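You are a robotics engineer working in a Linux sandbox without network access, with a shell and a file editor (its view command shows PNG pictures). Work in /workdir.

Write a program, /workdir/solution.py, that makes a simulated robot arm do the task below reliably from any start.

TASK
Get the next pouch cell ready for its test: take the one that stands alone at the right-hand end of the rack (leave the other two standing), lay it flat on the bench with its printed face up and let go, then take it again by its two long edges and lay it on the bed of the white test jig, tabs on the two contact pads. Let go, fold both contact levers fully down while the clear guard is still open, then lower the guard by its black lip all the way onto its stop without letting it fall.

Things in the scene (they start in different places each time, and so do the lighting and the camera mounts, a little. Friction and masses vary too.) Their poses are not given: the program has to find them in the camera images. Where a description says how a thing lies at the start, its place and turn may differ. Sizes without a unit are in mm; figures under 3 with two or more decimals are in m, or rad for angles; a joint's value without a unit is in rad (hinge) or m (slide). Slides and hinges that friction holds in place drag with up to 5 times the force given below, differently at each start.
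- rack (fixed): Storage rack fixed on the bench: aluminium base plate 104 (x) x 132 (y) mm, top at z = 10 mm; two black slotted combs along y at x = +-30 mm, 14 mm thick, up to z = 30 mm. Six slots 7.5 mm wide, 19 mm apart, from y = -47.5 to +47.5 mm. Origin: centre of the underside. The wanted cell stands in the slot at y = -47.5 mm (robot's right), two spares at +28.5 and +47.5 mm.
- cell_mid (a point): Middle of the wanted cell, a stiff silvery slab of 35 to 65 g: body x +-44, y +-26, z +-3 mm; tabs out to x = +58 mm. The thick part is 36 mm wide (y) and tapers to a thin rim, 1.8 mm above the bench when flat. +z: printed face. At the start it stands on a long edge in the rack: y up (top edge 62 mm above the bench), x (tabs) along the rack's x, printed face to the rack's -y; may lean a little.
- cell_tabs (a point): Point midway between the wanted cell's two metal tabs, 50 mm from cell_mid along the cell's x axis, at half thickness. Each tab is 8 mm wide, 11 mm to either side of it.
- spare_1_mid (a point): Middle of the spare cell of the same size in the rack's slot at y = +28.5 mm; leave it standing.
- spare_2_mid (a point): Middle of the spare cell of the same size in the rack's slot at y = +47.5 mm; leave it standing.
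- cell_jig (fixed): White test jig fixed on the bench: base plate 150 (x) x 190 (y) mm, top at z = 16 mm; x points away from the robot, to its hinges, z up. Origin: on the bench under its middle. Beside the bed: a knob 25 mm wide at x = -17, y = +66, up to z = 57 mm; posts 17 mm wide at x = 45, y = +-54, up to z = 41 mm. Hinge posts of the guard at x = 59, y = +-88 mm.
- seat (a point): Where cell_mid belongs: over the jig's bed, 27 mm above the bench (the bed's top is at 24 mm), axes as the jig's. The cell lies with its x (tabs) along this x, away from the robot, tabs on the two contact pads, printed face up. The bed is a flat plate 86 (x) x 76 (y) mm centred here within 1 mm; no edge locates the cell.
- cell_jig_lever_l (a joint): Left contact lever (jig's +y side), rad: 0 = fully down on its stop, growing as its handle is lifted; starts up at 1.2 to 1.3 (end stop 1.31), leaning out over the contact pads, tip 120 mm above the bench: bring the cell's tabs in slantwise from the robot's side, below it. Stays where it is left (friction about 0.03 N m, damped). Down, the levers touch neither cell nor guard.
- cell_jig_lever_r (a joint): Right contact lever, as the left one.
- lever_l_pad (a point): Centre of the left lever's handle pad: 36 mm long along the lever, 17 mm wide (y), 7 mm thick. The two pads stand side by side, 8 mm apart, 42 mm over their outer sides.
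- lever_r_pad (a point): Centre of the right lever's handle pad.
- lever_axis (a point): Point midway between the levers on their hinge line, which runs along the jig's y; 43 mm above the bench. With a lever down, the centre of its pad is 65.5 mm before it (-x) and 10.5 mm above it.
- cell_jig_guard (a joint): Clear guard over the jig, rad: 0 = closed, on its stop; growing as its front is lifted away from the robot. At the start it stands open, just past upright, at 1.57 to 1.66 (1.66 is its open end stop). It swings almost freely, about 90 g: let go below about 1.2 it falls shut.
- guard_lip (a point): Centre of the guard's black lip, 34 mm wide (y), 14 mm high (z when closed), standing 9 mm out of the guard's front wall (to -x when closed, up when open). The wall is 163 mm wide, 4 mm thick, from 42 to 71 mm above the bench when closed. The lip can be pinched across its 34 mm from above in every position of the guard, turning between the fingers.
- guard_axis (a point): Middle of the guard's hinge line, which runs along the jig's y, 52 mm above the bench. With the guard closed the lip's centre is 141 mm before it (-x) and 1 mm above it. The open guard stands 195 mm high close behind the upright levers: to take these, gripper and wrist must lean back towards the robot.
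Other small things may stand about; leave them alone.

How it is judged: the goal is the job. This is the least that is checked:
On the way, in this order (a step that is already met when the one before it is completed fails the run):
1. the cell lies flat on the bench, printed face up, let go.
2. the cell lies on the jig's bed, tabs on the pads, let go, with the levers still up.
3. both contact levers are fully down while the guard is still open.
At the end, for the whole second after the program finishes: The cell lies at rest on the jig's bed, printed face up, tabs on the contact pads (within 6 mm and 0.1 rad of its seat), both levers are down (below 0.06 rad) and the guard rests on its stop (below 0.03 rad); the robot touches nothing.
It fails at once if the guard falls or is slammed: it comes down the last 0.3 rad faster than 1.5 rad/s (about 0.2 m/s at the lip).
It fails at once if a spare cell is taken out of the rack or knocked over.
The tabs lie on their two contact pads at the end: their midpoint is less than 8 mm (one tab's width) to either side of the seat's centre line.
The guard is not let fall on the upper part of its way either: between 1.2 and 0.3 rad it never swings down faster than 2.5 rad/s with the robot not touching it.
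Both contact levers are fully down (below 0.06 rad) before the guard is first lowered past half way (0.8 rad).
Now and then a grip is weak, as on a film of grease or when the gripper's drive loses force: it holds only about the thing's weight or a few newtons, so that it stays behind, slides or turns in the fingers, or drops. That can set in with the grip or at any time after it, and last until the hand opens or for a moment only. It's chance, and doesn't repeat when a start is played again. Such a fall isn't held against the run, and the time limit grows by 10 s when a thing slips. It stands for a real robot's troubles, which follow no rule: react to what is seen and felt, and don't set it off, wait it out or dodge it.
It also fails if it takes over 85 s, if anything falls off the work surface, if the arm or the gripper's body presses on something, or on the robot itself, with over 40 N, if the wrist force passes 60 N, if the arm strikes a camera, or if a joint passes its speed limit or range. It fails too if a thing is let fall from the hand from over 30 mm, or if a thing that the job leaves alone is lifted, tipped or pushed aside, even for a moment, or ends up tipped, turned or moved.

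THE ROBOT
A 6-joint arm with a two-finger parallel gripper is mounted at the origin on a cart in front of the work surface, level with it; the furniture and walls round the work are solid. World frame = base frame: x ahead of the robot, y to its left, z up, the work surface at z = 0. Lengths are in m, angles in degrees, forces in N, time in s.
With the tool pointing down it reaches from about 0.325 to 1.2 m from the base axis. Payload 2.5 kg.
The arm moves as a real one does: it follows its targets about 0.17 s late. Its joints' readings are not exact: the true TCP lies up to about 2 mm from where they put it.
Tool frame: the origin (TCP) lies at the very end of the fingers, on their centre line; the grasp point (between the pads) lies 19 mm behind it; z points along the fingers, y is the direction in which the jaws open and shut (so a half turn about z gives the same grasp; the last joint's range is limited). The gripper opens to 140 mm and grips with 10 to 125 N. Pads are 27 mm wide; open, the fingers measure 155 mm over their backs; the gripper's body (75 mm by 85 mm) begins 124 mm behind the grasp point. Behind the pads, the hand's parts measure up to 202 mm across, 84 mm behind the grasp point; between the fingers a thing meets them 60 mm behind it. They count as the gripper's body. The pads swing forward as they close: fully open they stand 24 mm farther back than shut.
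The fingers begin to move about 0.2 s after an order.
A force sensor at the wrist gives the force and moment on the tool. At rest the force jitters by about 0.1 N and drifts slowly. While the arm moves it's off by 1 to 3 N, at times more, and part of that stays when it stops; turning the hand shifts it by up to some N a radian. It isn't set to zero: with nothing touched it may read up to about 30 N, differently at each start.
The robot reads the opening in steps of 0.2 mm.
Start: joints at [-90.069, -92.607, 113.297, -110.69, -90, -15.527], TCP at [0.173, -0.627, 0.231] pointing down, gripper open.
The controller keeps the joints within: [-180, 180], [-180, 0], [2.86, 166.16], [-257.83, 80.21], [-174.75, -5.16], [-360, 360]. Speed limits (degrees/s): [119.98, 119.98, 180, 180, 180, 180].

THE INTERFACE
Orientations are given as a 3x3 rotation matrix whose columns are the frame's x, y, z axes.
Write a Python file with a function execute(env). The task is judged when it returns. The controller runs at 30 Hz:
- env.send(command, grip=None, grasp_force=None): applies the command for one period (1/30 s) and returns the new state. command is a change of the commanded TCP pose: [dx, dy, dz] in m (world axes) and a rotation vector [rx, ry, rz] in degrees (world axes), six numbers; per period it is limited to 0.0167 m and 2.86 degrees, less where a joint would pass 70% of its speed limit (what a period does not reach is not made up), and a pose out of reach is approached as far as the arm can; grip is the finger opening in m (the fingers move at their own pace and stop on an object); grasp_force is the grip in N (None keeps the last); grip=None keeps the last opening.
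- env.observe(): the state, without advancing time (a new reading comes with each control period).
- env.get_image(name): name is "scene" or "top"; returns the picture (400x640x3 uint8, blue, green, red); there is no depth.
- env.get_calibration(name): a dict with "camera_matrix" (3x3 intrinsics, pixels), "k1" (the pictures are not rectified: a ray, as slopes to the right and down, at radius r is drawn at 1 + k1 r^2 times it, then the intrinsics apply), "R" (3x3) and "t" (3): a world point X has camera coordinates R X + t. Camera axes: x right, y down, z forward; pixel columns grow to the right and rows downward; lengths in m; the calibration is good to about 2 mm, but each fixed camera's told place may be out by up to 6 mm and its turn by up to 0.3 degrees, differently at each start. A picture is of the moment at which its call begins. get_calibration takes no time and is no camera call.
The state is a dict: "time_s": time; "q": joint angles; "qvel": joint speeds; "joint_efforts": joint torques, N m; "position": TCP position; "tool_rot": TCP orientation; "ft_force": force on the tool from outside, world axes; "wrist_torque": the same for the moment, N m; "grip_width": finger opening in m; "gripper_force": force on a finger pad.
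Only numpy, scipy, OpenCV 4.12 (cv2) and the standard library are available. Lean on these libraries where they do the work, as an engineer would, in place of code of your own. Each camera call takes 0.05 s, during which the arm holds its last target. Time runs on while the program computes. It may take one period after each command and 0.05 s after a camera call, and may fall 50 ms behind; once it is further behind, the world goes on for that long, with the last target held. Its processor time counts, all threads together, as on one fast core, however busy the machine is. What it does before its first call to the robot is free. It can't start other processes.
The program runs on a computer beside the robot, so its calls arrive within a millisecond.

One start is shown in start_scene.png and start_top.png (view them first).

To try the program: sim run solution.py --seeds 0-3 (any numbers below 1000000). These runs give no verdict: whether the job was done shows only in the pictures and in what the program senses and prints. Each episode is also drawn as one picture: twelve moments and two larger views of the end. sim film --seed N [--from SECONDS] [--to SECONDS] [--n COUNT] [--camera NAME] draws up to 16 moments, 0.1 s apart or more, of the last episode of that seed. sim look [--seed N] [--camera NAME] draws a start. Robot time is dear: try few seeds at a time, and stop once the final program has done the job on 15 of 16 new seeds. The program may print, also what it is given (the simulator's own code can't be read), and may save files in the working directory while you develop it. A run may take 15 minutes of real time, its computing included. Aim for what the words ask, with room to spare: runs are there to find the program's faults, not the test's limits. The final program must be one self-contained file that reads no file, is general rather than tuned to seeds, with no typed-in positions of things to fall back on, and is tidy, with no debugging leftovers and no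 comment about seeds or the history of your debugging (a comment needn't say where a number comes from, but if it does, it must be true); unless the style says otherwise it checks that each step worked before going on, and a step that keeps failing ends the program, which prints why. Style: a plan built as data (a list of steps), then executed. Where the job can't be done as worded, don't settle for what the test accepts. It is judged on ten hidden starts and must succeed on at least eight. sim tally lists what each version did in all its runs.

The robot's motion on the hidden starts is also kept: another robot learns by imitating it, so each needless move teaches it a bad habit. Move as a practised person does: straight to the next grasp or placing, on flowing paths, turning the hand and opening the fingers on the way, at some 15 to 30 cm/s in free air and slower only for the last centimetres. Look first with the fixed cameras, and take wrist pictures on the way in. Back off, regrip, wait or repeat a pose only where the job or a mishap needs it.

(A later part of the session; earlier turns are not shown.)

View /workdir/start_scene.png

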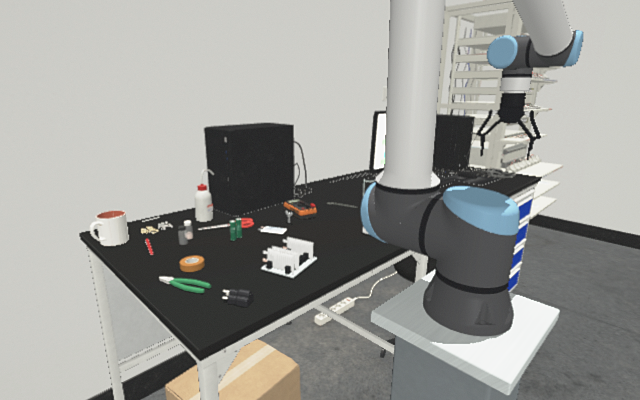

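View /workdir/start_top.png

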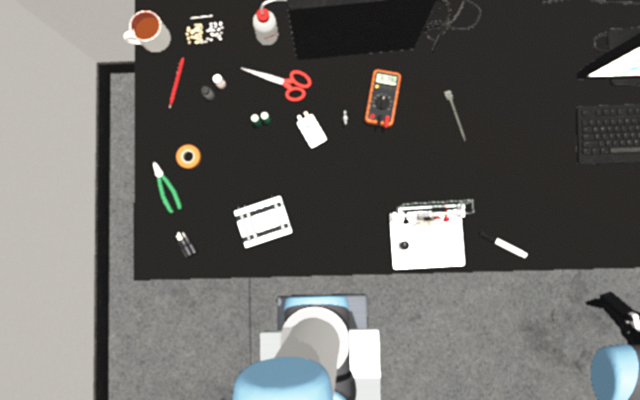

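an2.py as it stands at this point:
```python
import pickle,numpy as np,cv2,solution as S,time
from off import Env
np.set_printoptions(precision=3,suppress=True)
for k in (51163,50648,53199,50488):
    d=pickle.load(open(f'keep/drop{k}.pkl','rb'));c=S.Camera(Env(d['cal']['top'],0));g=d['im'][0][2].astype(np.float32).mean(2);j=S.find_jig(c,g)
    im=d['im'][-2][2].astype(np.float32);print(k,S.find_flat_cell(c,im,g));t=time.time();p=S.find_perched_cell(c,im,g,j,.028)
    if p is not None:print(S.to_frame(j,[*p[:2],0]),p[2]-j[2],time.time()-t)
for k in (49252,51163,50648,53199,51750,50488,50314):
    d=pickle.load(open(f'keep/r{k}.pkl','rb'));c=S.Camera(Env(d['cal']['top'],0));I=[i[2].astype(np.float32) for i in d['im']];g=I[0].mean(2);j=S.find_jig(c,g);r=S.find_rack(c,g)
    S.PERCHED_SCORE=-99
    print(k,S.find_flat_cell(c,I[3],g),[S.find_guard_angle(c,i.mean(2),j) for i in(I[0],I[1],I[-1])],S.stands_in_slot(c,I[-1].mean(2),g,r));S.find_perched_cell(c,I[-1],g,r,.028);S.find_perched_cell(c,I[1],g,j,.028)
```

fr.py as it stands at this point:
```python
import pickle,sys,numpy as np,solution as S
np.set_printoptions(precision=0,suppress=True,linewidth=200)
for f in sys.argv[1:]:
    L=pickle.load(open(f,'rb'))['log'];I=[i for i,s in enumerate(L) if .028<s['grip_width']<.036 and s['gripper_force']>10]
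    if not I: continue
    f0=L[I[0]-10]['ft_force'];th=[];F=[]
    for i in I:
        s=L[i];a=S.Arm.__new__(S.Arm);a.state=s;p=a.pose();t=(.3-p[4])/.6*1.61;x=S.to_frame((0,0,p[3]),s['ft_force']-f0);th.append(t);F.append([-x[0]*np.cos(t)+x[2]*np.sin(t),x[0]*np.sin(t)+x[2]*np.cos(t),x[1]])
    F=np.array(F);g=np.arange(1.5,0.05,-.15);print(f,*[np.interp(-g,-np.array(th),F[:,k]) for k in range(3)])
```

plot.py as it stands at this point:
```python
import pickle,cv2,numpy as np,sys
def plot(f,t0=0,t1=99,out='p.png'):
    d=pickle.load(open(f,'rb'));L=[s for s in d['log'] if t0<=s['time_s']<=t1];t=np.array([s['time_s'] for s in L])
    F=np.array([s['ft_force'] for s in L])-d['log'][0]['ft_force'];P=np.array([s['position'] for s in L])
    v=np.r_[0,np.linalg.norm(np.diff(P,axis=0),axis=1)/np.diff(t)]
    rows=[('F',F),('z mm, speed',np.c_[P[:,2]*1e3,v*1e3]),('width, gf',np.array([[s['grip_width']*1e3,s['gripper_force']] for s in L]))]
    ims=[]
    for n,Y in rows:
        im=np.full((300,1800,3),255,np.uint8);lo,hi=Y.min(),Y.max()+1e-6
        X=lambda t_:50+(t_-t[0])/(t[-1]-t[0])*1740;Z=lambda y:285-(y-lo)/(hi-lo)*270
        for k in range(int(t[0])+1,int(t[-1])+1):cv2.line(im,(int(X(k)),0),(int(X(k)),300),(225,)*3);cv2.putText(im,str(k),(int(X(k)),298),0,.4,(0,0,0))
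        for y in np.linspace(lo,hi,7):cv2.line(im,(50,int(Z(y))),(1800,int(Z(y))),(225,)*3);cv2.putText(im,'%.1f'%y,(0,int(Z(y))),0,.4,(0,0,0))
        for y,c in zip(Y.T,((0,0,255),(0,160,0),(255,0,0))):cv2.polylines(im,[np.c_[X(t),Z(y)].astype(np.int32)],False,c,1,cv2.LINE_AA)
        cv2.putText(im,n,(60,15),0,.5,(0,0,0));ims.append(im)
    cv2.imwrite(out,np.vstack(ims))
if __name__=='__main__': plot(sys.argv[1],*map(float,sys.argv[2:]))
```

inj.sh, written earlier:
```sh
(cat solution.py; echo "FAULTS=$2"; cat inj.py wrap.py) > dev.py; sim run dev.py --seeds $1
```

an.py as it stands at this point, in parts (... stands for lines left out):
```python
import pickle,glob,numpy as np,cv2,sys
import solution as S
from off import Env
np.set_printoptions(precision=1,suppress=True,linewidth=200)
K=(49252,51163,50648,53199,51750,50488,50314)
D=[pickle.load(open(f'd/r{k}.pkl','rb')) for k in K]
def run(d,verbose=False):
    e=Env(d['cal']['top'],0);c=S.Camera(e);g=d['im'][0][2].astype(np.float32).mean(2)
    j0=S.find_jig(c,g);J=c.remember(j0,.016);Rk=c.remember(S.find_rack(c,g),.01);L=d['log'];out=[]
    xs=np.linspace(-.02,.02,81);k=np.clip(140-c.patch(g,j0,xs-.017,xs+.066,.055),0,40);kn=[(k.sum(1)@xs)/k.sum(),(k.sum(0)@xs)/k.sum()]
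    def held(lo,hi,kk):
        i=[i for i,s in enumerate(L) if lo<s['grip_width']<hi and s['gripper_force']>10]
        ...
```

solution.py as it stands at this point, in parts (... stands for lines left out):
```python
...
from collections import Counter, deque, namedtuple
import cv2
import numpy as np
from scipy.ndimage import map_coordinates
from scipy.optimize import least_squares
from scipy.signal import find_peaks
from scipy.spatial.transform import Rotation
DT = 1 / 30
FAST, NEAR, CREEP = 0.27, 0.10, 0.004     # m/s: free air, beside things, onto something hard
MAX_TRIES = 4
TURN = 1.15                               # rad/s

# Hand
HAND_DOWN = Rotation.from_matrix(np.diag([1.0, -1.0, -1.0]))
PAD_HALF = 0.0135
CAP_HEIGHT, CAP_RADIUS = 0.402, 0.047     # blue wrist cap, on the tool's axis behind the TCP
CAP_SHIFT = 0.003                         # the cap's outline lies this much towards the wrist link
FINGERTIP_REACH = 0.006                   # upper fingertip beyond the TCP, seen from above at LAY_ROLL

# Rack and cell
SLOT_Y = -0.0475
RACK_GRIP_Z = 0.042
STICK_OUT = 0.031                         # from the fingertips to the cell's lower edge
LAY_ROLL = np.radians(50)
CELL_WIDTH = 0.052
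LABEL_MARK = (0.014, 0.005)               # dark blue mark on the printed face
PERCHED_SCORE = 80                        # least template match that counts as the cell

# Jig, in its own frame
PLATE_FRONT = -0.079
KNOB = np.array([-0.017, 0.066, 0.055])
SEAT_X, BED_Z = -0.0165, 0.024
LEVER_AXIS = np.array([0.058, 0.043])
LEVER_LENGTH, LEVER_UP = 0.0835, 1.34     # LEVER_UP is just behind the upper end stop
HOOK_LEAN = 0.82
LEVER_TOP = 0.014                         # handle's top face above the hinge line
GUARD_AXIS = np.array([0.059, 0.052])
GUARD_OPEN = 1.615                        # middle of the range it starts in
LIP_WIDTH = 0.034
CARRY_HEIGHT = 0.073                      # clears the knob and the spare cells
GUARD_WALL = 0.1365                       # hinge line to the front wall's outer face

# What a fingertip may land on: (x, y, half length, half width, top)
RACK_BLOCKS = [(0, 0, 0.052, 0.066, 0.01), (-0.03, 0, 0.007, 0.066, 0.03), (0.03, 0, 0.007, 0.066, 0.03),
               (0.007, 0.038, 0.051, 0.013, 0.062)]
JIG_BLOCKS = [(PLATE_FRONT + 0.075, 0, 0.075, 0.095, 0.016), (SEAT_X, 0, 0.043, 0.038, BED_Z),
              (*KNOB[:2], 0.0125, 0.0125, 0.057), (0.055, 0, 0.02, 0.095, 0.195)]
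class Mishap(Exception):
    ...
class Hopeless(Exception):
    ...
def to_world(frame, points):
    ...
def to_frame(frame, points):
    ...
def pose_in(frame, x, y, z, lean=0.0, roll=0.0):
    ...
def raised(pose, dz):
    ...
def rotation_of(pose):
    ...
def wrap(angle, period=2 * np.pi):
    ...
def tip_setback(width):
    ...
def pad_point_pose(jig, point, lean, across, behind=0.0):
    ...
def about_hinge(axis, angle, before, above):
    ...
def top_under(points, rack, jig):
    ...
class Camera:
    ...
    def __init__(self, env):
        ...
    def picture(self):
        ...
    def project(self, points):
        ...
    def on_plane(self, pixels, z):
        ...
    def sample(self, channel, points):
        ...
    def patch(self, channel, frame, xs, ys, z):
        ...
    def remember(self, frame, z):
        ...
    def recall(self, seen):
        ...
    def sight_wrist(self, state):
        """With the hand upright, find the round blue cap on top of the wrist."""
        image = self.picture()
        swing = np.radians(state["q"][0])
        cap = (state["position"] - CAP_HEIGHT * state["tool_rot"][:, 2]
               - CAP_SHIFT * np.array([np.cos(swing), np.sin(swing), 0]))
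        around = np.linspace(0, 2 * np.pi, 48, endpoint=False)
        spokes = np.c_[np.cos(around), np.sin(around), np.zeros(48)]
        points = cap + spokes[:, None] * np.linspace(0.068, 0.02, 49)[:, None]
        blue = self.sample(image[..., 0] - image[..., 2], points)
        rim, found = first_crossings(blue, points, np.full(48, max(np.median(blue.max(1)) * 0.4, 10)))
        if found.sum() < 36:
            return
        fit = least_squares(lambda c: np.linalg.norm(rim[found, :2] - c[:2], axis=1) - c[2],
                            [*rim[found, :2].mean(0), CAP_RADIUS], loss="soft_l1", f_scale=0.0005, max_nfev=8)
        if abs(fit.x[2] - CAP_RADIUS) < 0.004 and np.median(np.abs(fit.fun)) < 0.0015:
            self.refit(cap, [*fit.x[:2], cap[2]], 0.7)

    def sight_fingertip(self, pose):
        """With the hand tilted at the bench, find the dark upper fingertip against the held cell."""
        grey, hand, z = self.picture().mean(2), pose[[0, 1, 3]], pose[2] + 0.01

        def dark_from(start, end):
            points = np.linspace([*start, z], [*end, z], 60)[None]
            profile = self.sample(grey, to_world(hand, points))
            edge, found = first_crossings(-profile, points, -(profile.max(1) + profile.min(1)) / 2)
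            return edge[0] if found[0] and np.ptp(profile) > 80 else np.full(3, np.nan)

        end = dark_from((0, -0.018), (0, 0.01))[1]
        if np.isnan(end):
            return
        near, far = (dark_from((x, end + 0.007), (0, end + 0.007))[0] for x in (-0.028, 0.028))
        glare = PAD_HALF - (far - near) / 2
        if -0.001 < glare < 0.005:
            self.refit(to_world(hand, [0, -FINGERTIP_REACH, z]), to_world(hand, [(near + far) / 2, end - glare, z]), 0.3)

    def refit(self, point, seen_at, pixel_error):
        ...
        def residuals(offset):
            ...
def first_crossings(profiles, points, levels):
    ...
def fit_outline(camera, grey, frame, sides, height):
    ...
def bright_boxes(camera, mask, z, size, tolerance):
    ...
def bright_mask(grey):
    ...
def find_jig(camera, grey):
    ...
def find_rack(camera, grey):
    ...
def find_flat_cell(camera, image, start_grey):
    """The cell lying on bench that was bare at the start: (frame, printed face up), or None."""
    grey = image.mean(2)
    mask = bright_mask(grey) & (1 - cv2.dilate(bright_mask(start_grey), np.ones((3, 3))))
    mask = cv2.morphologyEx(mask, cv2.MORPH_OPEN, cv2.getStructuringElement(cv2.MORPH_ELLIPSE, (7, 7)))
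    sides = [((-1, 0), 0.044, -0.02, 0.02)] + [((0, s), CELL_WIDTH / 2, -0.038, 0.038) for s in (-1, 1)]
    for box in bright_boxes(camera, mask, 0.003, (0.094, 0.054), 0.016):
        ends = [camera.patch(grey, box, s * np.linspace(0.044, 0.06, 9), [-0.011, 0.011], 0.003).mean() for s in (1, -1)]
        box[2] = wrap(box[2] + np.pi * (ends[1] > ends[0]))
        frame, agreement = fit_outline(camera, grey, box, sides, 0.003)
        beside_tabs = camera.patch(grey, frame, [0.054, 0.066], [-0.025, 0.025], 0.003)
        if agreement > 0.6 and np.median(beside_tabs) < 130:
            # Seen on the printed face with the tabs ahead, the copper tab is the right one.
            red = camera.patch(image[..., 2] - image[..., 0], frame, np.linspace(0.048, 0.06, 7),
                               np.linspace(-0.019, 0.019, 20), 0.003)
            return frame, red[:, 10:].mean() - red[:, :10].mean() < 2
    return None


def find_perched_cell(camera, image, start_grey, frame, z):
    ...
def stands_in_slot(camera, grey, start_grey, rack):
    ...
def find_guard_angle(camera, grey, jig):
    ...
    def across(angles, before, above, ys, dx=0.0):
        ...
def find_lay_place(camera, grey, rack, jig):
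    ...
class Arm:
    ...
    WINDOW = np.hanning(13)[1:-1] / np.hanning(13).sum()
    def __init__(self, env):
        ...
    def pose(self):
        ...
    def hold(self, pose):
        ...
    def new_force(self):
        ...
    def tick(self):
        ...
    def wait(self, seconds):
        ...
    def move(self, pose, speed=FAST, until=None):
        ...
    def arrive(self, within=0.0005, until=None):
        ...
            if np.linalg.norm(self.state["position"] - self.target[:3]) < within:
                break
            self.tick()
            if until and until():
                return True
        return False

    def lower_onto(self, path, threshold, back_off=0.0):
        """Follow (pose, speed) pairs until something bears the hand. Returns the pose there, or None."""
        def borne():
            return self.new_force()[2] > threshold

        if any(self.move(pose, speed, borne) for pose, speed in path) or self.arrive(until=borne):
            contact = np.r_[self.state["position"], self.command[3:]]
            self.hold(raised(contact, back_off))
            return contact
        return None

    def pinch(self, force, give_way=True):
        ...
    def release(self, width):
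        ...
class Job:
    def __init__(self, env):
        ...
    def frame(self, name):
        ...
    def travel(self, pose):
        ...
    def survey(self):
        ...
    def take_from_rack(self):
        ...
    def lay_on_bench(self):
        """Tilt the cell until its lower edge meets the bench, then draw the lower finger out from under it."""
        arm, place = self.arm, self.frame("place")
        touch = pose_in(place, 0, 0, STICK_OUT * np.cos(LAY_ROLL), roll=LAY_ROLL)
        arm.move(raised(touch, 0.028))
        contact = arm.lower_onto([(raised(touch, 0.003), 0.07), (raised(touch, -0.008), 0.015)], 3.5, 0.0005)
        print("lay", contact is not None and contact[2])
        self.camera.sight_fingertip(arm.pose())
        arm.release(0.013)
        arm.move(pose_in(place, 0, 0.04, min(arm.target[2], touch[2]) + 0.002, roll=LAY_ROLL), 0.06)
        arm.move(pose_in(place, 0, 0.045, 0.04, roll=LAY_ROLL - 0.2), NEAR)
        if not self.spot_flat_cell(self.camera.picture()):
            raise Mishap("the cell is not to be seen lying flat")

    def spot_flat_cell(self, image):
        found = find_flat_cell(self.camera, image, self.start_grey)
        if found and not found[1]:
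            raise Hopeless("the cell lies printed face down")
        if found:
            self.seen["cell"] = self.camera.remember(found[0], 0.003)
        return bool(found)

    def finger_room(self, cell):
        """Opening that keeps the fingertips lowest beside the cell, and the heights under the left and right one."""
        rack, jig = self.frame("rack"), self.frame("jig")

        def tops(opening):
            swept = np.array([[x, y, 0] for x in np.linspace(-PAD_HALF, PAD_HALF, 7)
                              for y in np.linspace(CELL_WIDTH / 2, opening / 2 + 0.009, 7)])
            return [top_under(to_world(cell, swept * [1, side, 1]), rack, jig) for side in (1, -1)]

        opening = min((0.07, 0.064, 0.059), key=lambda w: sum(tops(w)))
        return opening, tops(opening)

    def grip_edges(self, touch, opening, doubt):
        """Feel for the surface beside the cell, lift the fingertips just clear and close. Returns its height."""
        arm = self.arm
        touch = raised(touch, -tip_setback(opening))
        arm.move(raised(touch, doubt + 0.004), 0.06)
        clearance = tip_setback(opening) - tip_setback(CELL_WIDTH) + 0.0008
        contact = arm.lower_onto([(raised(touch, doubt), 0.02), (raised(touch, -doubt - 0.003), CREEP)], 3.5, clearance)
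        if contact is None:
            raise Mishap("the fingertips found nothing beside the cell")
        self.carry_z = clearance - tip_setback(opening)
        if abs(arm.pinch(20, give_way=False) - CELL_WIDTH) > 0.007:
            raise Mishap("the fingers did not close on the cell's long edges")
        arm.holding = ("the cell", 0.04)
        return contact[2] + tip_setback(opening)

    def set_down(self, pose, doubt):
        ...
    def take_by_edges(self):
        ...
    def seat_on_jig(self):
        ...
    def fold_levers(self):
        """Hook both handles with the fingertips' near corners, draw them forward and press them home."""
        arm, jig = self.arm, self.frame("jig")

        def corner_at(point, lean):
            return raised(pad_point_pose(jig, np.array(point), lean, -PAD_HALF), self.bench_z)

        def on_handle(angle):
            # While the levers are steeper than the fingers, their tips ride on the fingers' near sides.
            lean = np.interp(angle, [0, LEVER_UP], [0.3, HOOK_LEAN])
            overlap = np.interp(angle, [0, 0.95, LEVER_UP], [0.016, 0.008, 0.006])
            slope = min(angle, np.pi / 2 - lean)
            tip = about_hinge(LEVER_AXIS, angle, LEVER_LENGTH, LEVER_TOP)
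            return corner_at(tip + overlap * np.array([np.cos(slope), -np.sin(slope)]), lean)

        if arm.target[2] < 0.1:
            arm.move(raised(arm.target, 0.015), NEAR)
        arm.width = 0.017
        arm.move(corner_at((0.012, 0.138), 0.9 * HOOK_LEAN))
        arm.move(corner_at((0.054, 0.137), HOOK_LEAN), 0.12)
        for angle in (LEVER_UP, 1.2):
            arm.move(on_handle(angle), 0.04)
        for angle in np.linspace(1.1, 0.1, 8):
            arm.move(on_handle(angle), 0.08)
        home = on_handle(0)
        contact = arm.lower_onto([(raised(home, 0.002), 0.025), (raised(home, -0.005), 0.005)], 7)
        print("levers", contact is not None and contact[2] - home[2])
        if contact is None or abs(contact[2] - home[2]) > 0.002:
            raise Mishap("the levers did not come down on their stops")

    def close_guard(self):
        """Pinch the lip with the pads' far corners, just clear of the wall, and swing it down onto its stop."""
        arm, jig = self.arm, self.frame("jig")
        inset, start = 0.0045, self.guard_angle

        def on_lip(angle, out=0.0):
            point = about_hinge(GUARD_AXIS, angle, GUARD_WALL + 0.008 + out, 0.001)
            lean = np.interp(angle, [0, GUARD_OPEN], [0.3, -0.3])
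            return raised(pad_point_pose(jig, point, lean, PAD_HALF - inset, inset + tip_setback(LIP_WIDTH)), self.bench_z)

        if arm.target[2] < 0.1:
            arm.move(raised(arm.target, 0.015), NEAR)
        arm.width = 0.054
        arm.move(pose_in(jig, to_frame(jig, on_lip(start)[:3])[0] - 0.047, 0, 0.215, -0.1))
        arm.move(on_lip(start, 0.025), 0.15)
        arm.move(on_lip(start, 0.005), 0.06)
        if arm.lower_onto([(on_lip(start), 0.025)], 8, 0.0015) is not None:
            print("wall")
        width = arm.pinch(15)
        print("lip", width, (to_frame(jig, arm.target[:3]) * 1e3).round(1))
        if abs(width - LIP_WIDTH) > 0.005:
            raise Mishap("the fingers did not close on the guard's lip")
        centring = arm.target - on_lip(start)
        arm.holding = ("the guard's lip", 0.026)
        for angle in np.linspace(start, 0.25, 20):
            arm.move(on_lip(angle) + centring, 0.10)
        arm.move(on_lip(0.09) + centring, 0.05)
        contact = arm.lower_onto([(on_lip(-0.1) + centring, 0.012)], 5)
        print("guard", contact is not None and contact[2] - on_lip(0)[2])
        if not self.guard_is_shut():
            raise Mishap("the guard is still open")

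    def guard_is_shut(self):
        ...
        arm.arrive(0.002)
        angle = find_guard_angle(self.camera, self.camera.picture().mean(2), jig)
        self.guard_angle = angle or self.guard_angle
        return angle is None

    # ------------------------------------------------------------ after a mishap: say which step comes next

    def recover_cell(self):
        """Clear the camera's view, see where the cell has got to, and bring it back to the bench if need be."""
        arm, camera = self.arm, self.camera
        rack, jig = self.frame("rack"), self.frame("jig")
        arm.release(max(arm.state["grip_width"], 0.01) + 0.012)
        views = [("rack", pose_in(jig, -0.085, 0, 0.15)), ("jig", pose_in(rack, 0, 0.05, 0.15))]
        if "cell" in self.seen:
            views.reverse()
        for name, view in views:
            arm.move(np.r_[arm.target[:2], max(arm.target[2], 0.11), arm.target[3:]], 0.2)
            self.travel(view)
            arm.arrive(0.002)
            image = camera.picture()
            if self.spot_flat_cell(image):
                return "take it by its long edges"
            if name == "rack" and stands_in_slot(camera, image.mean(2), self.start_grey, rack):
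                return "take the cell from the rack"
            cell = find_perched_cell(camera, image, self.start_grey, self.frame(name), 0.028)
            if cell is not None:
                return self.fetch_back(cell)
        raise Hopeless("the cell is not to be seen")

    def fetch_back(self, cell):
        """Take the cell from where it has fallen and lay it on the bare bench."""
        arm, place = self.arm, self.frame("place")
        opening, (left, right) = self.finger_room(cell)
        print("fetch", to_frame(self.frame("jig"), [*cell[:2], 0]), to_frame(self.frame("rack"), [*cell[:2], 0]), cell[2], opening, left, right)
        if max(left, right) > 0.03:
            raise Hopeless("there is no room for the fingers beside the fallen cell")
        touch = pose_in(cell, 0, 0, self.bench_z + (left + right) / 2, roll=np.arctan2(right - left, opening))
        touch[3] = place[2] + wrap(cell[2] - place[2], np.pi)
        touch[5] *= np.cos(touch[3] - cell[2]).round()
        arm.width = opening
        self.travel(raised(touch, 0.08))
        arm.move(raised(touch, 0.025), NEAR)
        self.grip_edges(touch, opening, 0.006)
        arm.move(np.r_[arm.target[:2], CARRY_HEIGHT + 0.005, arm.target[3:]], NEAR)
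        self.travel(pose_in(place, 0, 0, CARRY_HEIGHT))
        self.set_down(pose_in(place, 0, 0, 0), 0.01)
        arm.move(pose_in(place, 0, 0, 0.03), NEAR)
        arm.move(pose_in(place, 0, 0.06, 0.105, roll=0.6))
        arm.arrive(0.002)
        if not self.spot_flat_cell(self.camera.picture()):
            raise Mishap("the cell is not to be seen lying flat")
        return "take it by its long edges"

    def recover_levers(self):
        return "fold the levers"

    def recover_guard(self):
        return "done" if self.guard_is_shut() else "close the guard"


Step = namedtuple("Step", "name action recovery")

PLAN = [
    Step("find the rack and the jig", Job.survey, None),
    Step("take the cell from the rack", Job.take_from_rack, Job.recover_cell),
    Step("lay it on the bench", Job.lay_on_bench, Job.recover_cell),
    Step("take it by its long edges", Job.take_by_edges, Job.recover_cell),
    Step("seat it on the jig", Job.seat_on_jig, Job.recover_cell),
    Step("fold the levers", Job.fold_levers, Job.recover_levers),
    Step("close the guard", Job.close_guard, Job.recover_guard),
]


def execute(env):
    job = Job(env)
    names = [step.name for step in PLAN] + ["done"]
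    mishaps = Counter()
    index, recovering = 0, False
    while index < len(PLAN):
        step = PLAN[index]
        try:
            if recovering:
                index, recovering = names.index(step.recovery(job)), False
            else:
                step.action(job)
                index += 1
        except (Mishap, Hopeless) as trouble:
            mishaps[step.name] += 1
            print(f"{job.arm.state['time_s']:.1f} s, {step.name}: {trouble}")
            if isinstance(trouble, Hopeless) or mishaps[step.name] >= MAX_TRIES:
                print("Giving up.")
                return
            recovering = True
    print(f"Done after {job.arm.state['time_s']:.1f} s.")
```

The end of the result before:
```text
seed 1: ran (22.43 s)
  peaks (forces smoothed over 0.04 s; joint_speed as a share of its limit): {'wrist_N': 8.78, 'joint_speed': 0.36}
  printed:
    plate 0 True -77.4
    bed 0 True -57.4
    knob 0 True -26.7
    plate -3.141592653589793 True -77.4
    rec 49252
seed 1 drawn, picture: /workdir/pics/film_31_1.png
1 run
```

```bash
cd /workdir; python3 - <<'E'
s=open('solution.py').read()
def rep(a,b):
    global s
    assert s.count(a)==1,(a,s.count(a)); s=s.replace(a,b)
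rep("CAP_SHIFT = 0.003                         # the cap's outline lies this much towards the wrist link\n","")
rep("FINGERTIP_REACH = 0.006                   # upper fingertip beyond the TCP, seen from above at LAY_ROLL","FINGERTIP_SEEN = (0.0035, -0.0065)        # where the upper fingertip shows from above at LAY_ROLL, from the TCP")
rep('''        swing = np.radians(state["q"][0])
        cap = (state["position"] - CAP_HEIGHT * state["tool_rot"][:, 2]
               - CAP_SHIFT * np.array([np.cos(swing), np.sin(swing), 0]))
''','''        cap = state["position"] - CAP_HEIGHT * state["tool_rot"][:, 2]
''')
rep("[0, -FINGERTIP_REACH, z]","[*FINGERTIP_SEEN, z]")
rep("PLATE_FRONT = -0.079","PLATE_FRONT = -0.0785");rep("-0.0165, 0.024","-0.017, 0.024");rep("[0.058, 0.043]","[0.0585, 0.043]");rep("[0.059, 0.052]","[0.060, 0.052]")
rep("(0.014, 0.005) ","(0.0175, 0.005)");rep("0.0835, 1.34 ","0.0835, 1.33 ");rep("(0.054, 0.137)","(0.053, 0.137)")
rep('''        beside_tabs = camera.patch(grey, frame, [0.054, 0.066], [-0.025, 0.025], 0.003)
        if agreement > 0.6 and np.median(beside_tabs) < 130:''','''        rim = camera.patch(image[..., 0] - image[..., 2], frame, np.linspace(-0.03, 0.03, 7), [-0.02, 0.02], 0.003)
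        if agreement > 0.6 and np.median(rim) < 15:   # silvery, unlike the robot's blue caps''')
rep('''    def lower_onto(self, path, threshold, back_off=0.0):
        """Follow (pose, speed) pairs until something bears the hand. Returns the pose there, or None."""
        def borne():
            return self.new_force()[2] > threshold
''','''    def lower_onto(self, path, threshold, back_off=0.0, free=None):
        """Follow (pose, speed) pairs until something bears the hand. Returns the pose there, or None.

        Given `free`, the force read with nothing touched, a downward pull that eases off does not count.
        """
        def borne():
            return self.new_force()[2] > threshold and (free is None or self.forces[-1][2] - free[2] > threshold)
''')
rep('''        width = arm.pinch(15)
''','''        free = arm.state["ft_force"]
        width = arm.pinch(15)
''')
rep('''        if arm.lower_onto([(on_lip(start), 0.025)], 8, 0.0015) is not None:
            print("wall")
''','''        if arm.lower_onto([(on_lip(start), 0.025)], 8, 0.004) is not None:
            print("wall")
            arm.wait(0.3)
''')
rep("0.012)], 5)","0.012)], 5, free=free)")
open('solution.py','w').write(s)
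E
sed -i "s#f'd/r{k}.pkl'#f'keep/r{k}.pkl'#" an.py; python3 an.py | tail -10; python3 an2.py | grep -v ^perch | head -8
sh inj.sh 0-3 "{52747:(1,.75),49252:(1,1.4),51163:(2,2.3),50648:(3,2.0)}"; python3 fr.py d/r52747.pkl d/r49252.pkl d/r51163.pkl d/r50648.pkl
```

```text
[[-5.7  6.3 -6.9  9.1 -5.2  7.5 -4.4  8.9 -0.2  0.4  0.7 -0.5  1.7]
 [ 2.2  3.8  2.3  1.   2.9  4.5  4.   3.1  1.1 -0.5 -0.1  0.4  0.3]
 [-1.9 -2.1 -2.5 -4.  -1.  -1.7  1.1 -1.9  0.5  1.2  1.5  0.2  2.3]
 [-6.2  2.2 -8.7  3.2 -6.4  4.1 -6.8  5.5  0.6  0.2  0.8  1.2  1.8]
 [-2.7  0.7 -3.5  1.5 -2.3  1.7 -2.2  3.1 -0.   0.3  0.7  0.8  1.1]
 [-3.  -0.6 -2.  -1.1 -1.6  0.2  0.7  0.   0.9  1.6  1.8  0.6  1.8]
 [-3.3  0.4 -0.5  0.6 -1.4  1.9  0.6  2.4 -1.   0.6  0.9  0.3  2.5]]
[-2.9  1.5 -3.1  1.5 -2.1  2.6 -1.   3.   0.3  0.6  0.9  0.4  1.6]
[2.5 2.6 3.5 3.8 2.8 2.8 3.4 3.2 0.7 0.6 0.6 0.5 0.7]
notch-mid [-1.  -1.1] [1.  1.5]
51163 None
[-0.018  0.002  0.   ] -0.06981317007977318 0.7696363925933838
50648 None
[-0.056  0.02   0.   ] -0.3490658503988659 0.9227163791656494
53199 (array([ 0.491, -0.151,  0.17 ]), np.True_)
[-0.04   0.128  0.   ] 0.1396263401595464 0.8567526340484619
50488 None
[-0.044  0.016  0.   ] 0.0 0.9142360687255859
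seed 0: ran (9.92 s)
  peaks (forces smoothed over 0.04 s; joint_speed as a share of its limit): {'wrist_N': 1.93, 'joint_speed': 0.41}
  printed:
    jig [ 0.4743 -0.2017  0.1047] rack [ 0.5416  0.2385 -0.3335] 1.589999999999995
    rack 0.00458 [  0.  -47.5  42. ]
    INJECT at [0.523 0.187 0.074] 6.0
    6.1 s, lay it on the bench: the cell slipped out of the fingers
    8.6 s, lay it on the bench: the cell lies printed face down
    Giving up.
    rec 52747
seed 1: ran (10.45 s)
  peaks (forces smoothed over 0.04 s; joint_speed as a share of its limit): {'wrist_N': 2.54, 'joint_speed': 0.5}
  printed:
    jig [ 0.5335 -0.1975  0.045 ] rack [ 0.4969  0.2277 -0.0971] 1.6449999999999938
    rack 0.00458 [ -0.  -47.5  42. ]
    INJECT at [0.499 0.052 0.057] 6.6
    6.7 s, lay it on the bench: the cell slipped out of the fingers
    9.1 s, lay it on the bench: the cell lies printed face down
    Giving up.
    rec 49252
seed 2: ran (50.28 s, 0.21 s of it while the program computed)
  peaks (forces smoothed over 0.04 s; joint_speed as a share of its limit): {'wrist_N': 23.9, 'joint_speed': 0.54}
  printed:
    jig [ 0.4763 -0.3084  0.0129] rack [ 0.4695  0.2457 -0.4695] 1.6149999999999944
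    rack 0.00458 [ -0.  -47.5  42. ]
    lay 0.02010579951270918
    edges -0.00044874952667964957 3
    INJECT at [ 0.455 -0.31   0.032] 14.0
    14.1 s, seat it on the jig: the cell slipped out of the fingers
    perched (np.float64(216.1759611920962), array([ 0.45412806, -0.31295629, -0.05681475]))
    fetch [-0.02  -0.002  0.   ] [ 0.23971829 -0.50166792  0.        ] -0.056814753288490415 0.07 0.024 0.024
    down 0.0005588843178652701
    edges -0.00038528438173212817 4
    down 0.0006796711422834105
    levers -0.0002691326334007538
    lip 0.032747 [ 57.2   1.4 193.6]
    guard 0.003762775133845965
    Done after 48.9 s.
    rec 51163
seed 3: ran (26.55 s)
  peaks (forces smoothed over 0.04 s; joint_speed as a share of its limit): {'wrist_N': 18.8, 'joint_speed': 0.47}
  printed:
    jig [ 0.5692 -0.2784  0.0599] rack [ 0.4496  0.2488 -0.2023] 1.589999999999995
    rack 0.005038 [ -0.  -47.1  42. ]
    lay 0.020811515817676814
    edges -0.00046770350725746507 3
    down -0.00012675072194085618
    levers -0.00028360423678454316
    lip 0.032747 [ 53.7   2.  193.6]
    INJECT at [ 0.533 -0.275  0.16 ] 23.7
    23.8 s, close the guard: the guard's lip slipped out of the fingers
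    Done after 25.2 s.
    rec 50648
seed 0 drawn, picture: /workdir/pics/film_35_0.png
seed 1 drawn, picture: /workdir/pics/film_35_1.png
seed 2 drawn, picture: /workdir/pics/film_35_2.png
seed 3 drawn, picture: /workdir/pics/film_35_3.png
4 run
d/r51163.pkl [ 1. -2. -4. -4. -3. -3. -2. -1. -1.  0.] [ 1.  1.  0.  0. -0. -1. -0.  0. -1.  0.] [-2. -3. -4. -5. -5. -4. -4. -3. -4. -4.]
d/r50648.pkl [ 2. -1. -2. -2. -3. -3. -3. -3. -3. -3.] [1. 1. 0. 1. 1. 1. 1. 1. 1. 1.] [-2. -3. -1. -2. -2. -2. -2. -2. -2. -2.]
```

```bash
cd /workdir; sim tally; python3 - <<'E'
import pickle,cv2,numpy as np
L=[pickle.load(open(f'd/r{k}.pkl','rb'))['im'][-1][2] for k in(52747,49252)]
cv2.imwrite('a.png',np.hstack([cv2.resize(i[0:330,130:520],None,fx=2.2,fy=2.2,interpolation=cv2.INTER_CUBIC) for i in L]))
E
```

View /workdir/a.png

```text
version 1, probe.py: 2 runs, on seeds 0-1; peak wrist force 0 N, highest fall 0 mm, largest shift of a thing to be left alone 0 mm
version 2, probe.py: 8 runs, on seeds 0-7; peak wrist force 0 N, highest fall 0 mm, largest shift of a thing to be left alone 0 mm
version 3, dev.py: 1 runs, on seeds 1; peak wrist force 42 N, highest fall 2 mm, largest shift of a thing to be left alone 0 mm
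version 4, dev.py: 1 runs, on seeds 1; peak wrist force 21 N, highest fall 2 mm, largest shift of a thing to be left alone 0 mm
version 5, dev.py: 6 runs, on seeds 2-7; peak wrist force 30 N, highest fall 3 mm, largest shift of a thing to be left alone 0 mm
version 6, dev.py: 4 runs, on seeds 2-4,6; peak wrist force 20 N, highest fall 29 mm, largest shift of a thing to be left alone 0 mm
version 7, dev.py: 4 runs, on seeds 0-3; peak wrist force 32 N, highest fall 20 mm, largest shift of a thing to be left alone 0 mm
version 8, dev.py: 2 runs, on seeds 0-1; peak wrist force 32 N, highest fall 2 mm, largest shift of a thing to be left alone 0 mm
version 9, dev.py: 2 runs, on seeds 0-1; peak wrist force 18 N, highest fall 2 mm, largest shift of a thing to be left alone 0 mm
version 10, dev.py: 1 runs, on seeds 1; peak wrist force 9 N, highest fall 0 mm, largest shift of a thing to be left alone 0 mm
version 11, dev.py: 4 runs, on seeds 0-3; peak wrist force 24 N, highest fall 17 mm, largest shift of a thing to be left alone 0 mm
The program as it stands hasn't run.
```

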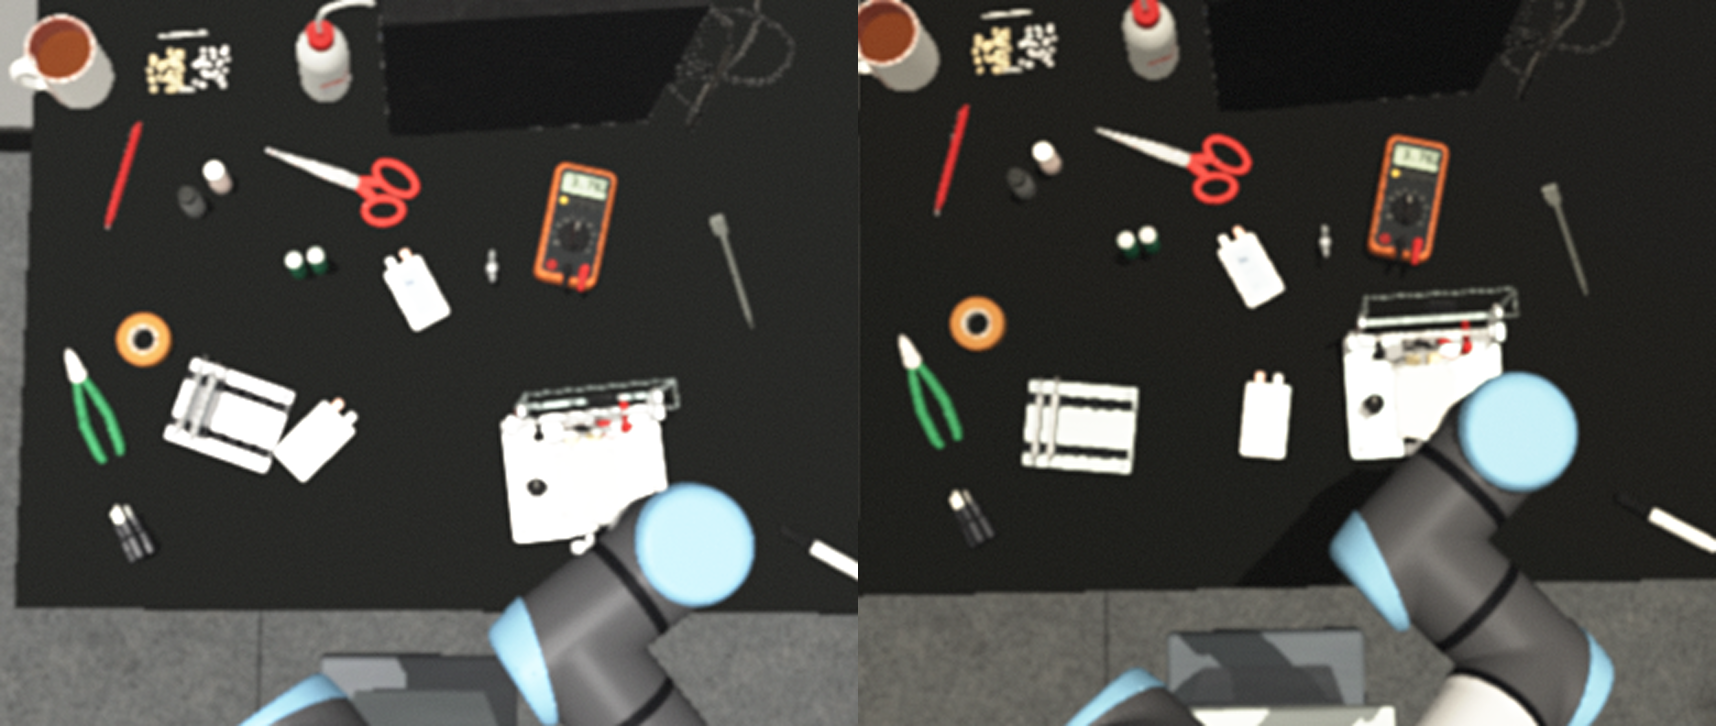

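```bash
cd /workdir; python3 - <<'E'
s=open('solution.py').read()
def rep(a,b):
    global s
    assert s.count(a)==1,(a,s.count(a)); s=s.replace(a,b)
a=s.index("        if not self.spot_flat_cell(self.camera.picture()):\n            raise Mishap(\"the cell is not to be seen lying flat\")\n\n    def spot");b=s.index("    def finger_room")
s=s[:a]+'''        cell, face_up = find_flat_cell(self.camera, self.camera.picture(), self.start_grey)
        if not face_up:
            raise Mishap("the cell is not to be seen lying flat, printed face up")
        self.seen["cell"] = self.camera.remember(cell, 0.003)

'''+s[b:]
rep("(frame, printed face up), or None.","(frame or None, printed face up).")
rep("    return None\n\n\ndef find_perched","    return None, False\n\n\ndef find_perched")
rep('''        touch = raised(touch, -tip_setback(opening))
        arm.move(raised(touch, doubt + 0.004), 0.06)
        clearance = tip_setback(opening) - tip_setback(CELL_WIDTH) + 0.0008
''','''        setback, closed_setback = np.cos(touch[4]) * tip_setback(np.array([opening, CELL_WIDTH]))
        touch, clearance = raised(touch, -setback), setback - closed_setback + 0.0008
        arm.move(raised(touch, doubt + 0.004), 0.06)
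''')
rep("self.carry_z = clearance - tip_setback(opening)","self.carry_z = clearance - setback")
rep("return contact[2] + tip_setback(opening)","return contact[2] + setback")
a=s.index("    def recover_cell(self):");b=s.index("    def recover_levers")
s=s[:a]+'''    def recover_cell(self):
        """Get the cell back into a state that the plan can go on from."""
        self.arm.release(max(self.arm.state["grip_width"], 0.01) + 0.012)
        for _ in range(MAX_TRIES):
            lie, cell = self.look_for_cell()
            print(f"The cell is {lie}.")
            if lie == "in its slot":
                return "take the cell from the rack"
            if lie == "face up":
                self.seen["cell"] = self.camera.remember(cell, 0.003)
                return "take it by its long edges"
            place = self.frame("place")
            if lie == "face down":
                self.fetch_back(cell, place + [0, 0, np.pi / 2])
                self.turn_over(place)
            else:
                self.fetch_back(np.r_[cell[:2], place[2] + wrap(cell[2] - place[2], np.pi)], place)
        raise Hopeless("the cell cannot be laid on the bench face up")

    def look_for_cell(self):
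        """Stand the hand aside, over the jig to see the rack and over the rack to see the jig."""
        arm, camera = self.arm, self.camera
        rack, jig = self.frame("rack"), self.frame("jig")
        views = [(rack, pose_in(jig, -0.085, 0, 0.15)), (jig, pose_in(rack, 0, 0.05, 0.15))]
        if to_frame(jig, arm.target[:3])[1] < 0.17:
            views.reverse()
        arm.move(np.r_[arm.target[:2], max(arm.target[2], 0.11), arm.target[3:]], 0.2)
        for fixture, aside in views:
            self.travel(aside)
            arm.arrive(0.002)
            image = camera.picture()
            cell, face_up = find_flat_cell(camera, image, self.start_grey)
            if cell is not None:
                return "face up" if face_up else "face down", cell
            if fixture is rack and stands_in_slot(camera, image.mean(2), self.start_grey, rack):
                return "in its slot", None
            cell = find_perched_cell(camera, image, self.start_grey, fixture, 0.028)
            if cell is not None:
                return "perched", cell
        raise Hopeless("the cell is not to be seen")

    def fetch_back(self, cell, place):
        """Take the cell by its edges from where it has fallen and lay it on the bare bench."""
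        arm = self.arm
        opening, (left, right) = self.finger_room(cell)
        print("fetch", to_frame(self.frame("jig"), [*cell[:2], 0]), to_frame(self.frame("rack"), [*cell[:2], 0]), cell[2], opening, left, right)
        if max(left, right) > 0.03:
            raise Hopeless("there is no room for the fingers beside the fallen cell")
        touch = pose_in(cell, 0, 0, self.bench_z + (left + right) / 2, roll=np.arctan2(right - left, opening))
        arm.width = opening
        self.travel(raised(touch, 0.08))
        arm.move(raised(touch, 0.025), NEAR)
        self.grip_edges(touch, opening, 0.006)
        arm.move(np.r_[arm.target[:2], CARRY_HEIGHT, arm.target[3:]], NEAR)
        self.travel(pose_in(place, 0, 0, CARRY_HEIGHT))
        self.set_down(pose_in(place, 0, 0, 0), 0.007)

    def turn_over(self, place):
        """Turn over the cell that lies across `place` with its tabs to the left.

        The hand takes it leaning to the left and makes a half turn, which brings the cell past upright.
        Set on its plain end, it tips onto its back between the opening fingers.
        """
        arm = self.arm
        turned = place + [0, 0, np.pi / 2]

        def corner_at(x, z, lean, frame=turned):
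            return raised(pad_point_pose(frame, np.array([x, z]), lean, PAD_HALF), self.bench_z)

        arm.width = 0.066
        arm.move(corner_at(0, 0.012, -FLIP_LEAN / 2))
        arm.move(corner_at(0, 0.012, -FLIP_LEAN))
        self.grip_edges(corner_at(0, 0, -FLIP_LEAN), 0.066, 0.003)
        arm.move(corner_at(0, CARRY_HEIGHT, -FLIP_LEAN), NEAR)
        standing = corner_at(0.02, 0.04, FLIP_LEAN, place - [0, 0, np.pi / 2])
        arm.move(raised(standing, 0.03))
        contact = arm.lower_onto([(raised(standing, 0.008), 0.04), (raised(standing, -0.008), 0.008)], 3)
        print("stand", contact is not None and contact[2] - standing[2])
        arm.release(0.075)
        arm.wait(0.3)

'''+s[b:]
rep("CELL_WIDTH = 0.052\n","FLIP_LEAN = np.radians(57)\nCELL_WIDTH = 0.052\n")
rep("FINGERTIP_SEEN = (0.0035, -0.0065) ","FINGERTIP_SEEN = (0.0035, -0.006)  ")
open('solution.py','w').write(s)
E
sh inj.sh 0-1 "{52747:(1,.75),49252:(1,1.4)}"; python3 plot.py d/r49252.pkl 8 40
```

View /workdir/p.png

```text
seed 0: ran (74.17 s)
  peaks (forces smoothed over 0.04 s; joint_speed as a share of its limit): {'wrist_N': 23.61, 'joint_speed': 0.61}
  printed:
    jig [ 0.4743 -0.2017  0.1047] rack [ 0.5416  0.2385 -0.3335] 1.589999999999995
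    rack 0.00458 [  0.  -47.5  42. ]
    INJECT at [0.523 0.187 0.074] 6.0
    6.1 s, lay it on the bench: the cell slipped out of the fingers
    The cell is face down.
    fetch [0.07080333 0.32999339 0.        ] [ 0.00453184 -0.10906351  0.        ] -0.7914859284623976 0.064 0.0 0.0
    down -0.00030765729557780596
    24.8 s, lay it on the bench: the cell slipped out of the fingers
    The cell is face down.
    fetch [0.01852034 0.20943531 0.        ] [ 0.00836747 -0.24041437  0.        ] 1.7213820863853284 0.07 0.0 0.0
    down -0.0003510620612826357
    stand False
    The cell is face up.
    edges -0.0004956159041625136 2
    down 0.0007906218427996478
    levers 0.0002838726719678955
    lip 0.032747 [ 53.7   3.2 193.5]
    guard 0.001847782750691078
    Done after 72.8 s.
    rec 52747
seed 1: ran (55.52 s)
  peaks (forces smoothed over 0.04 s; joint_speed as a share of its limit): {'wrist_N': 22.63, 'joint_speed': 0.61}
  printed:
    jig [ 0.5335 -0.1975  0.045 ] rack [ 0.4969  0.2277 -0.0971] 1.6449999999999938
    rack 0.00458 [ -0.  -47.5  42. ]
    INJECT at [0.499 0.052 0.057] 6.6
    6.7 s, lay it on the bench: the cell slipped out of the fingers
    The cell is face down.
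    fetch [-0.02374168  0.19824795  0.        ] [ 0.02607801 -0.22665192  0.        ] -0.11051617846133821 0.07 0.0 0.0
    down -0.0002751352164827698
    stand False
    The cell is face up.
    edges -0.0005027107598351808 2
    down 0.0007579248018750005
    levers -5.869016640734637e-05
    lip 0.032747 [6.160e+01 1.000e-01 1.932e+02]
    guard 0.0025940135780174525
    Done after 54.2 s.
    rec 49252
seed 0 drawn, picture: /workdir/pics/film_37_0.png
seed 1 drawn, picture: /workdir/pics/film_37_1.png
2 run
```

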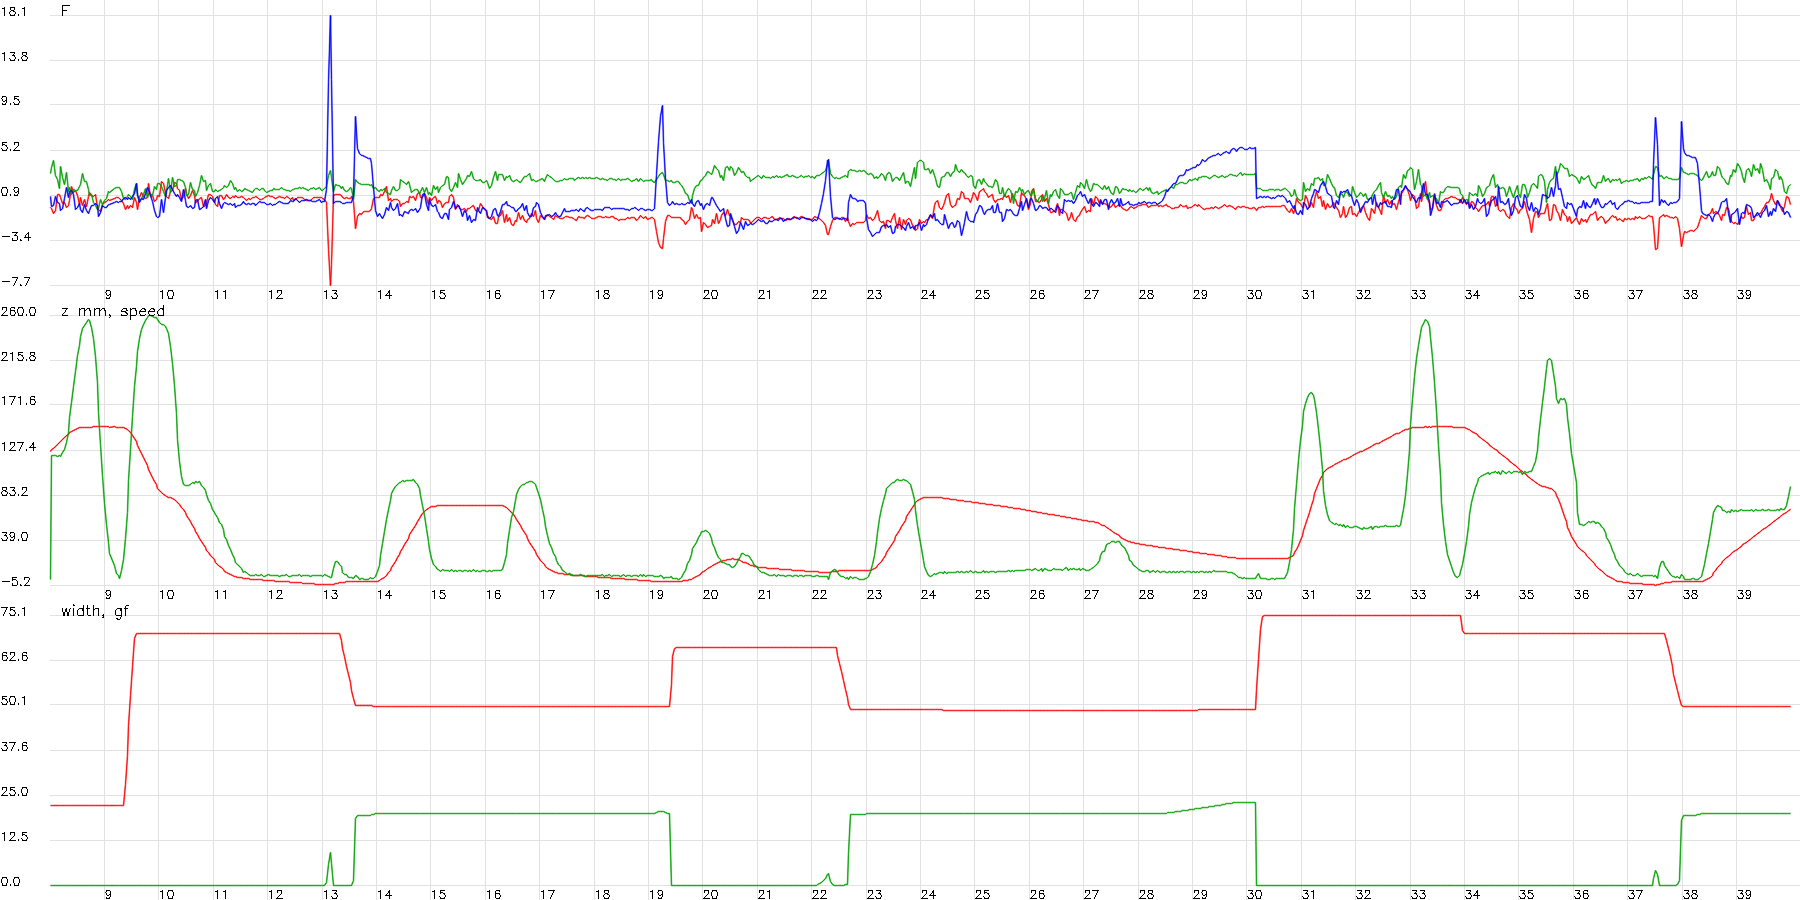

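```bash
cd /workdir; python3 plot.py d/r52747.pkl 18 44; sim film --seed 0 --from 41 --to 48.5 --n 12; sim tally | tail -2; cat > an3.py <<'E'
import an,solution as S,numpy as np
S.Camera.sight_fingertip=lambda s,p:None
for h in(.402,.395):
    S.CAP_HEIGHT=h;A=np.array([an.run(d) for d in an.D]);print(h,A[:,8:11].T)
E
python3 an3.py
```

View /workdir/p.png

```text
picture: /workdir/pics/part_3_0.png
version 12, dev.py: 2 runs, on seeds 0-1; peak wrist force 24 N, highest fall 24 mm, largest shift of a thing to be left alone 0 mm
The program as it stands hasn't run.
0.402 [[-0.2  1.1  0.5  0.6 -0.   0.9 -1. ]
 [-1.   2.4  2.9  0.1  0.2  2.5  1.7]
 [ 0.1  1.9  2.7  1.2  1.1  2.4  1.8]]
0.395 [[ 1.2  2.7  2.   2.1  1.7  2.8  0.3]
 [-0.1  3.1  3.7  0.7  1.2  3.6  2.3]
 [-0.1  1.2  2.2  0.5  1.1  2.1  1.3]]
```

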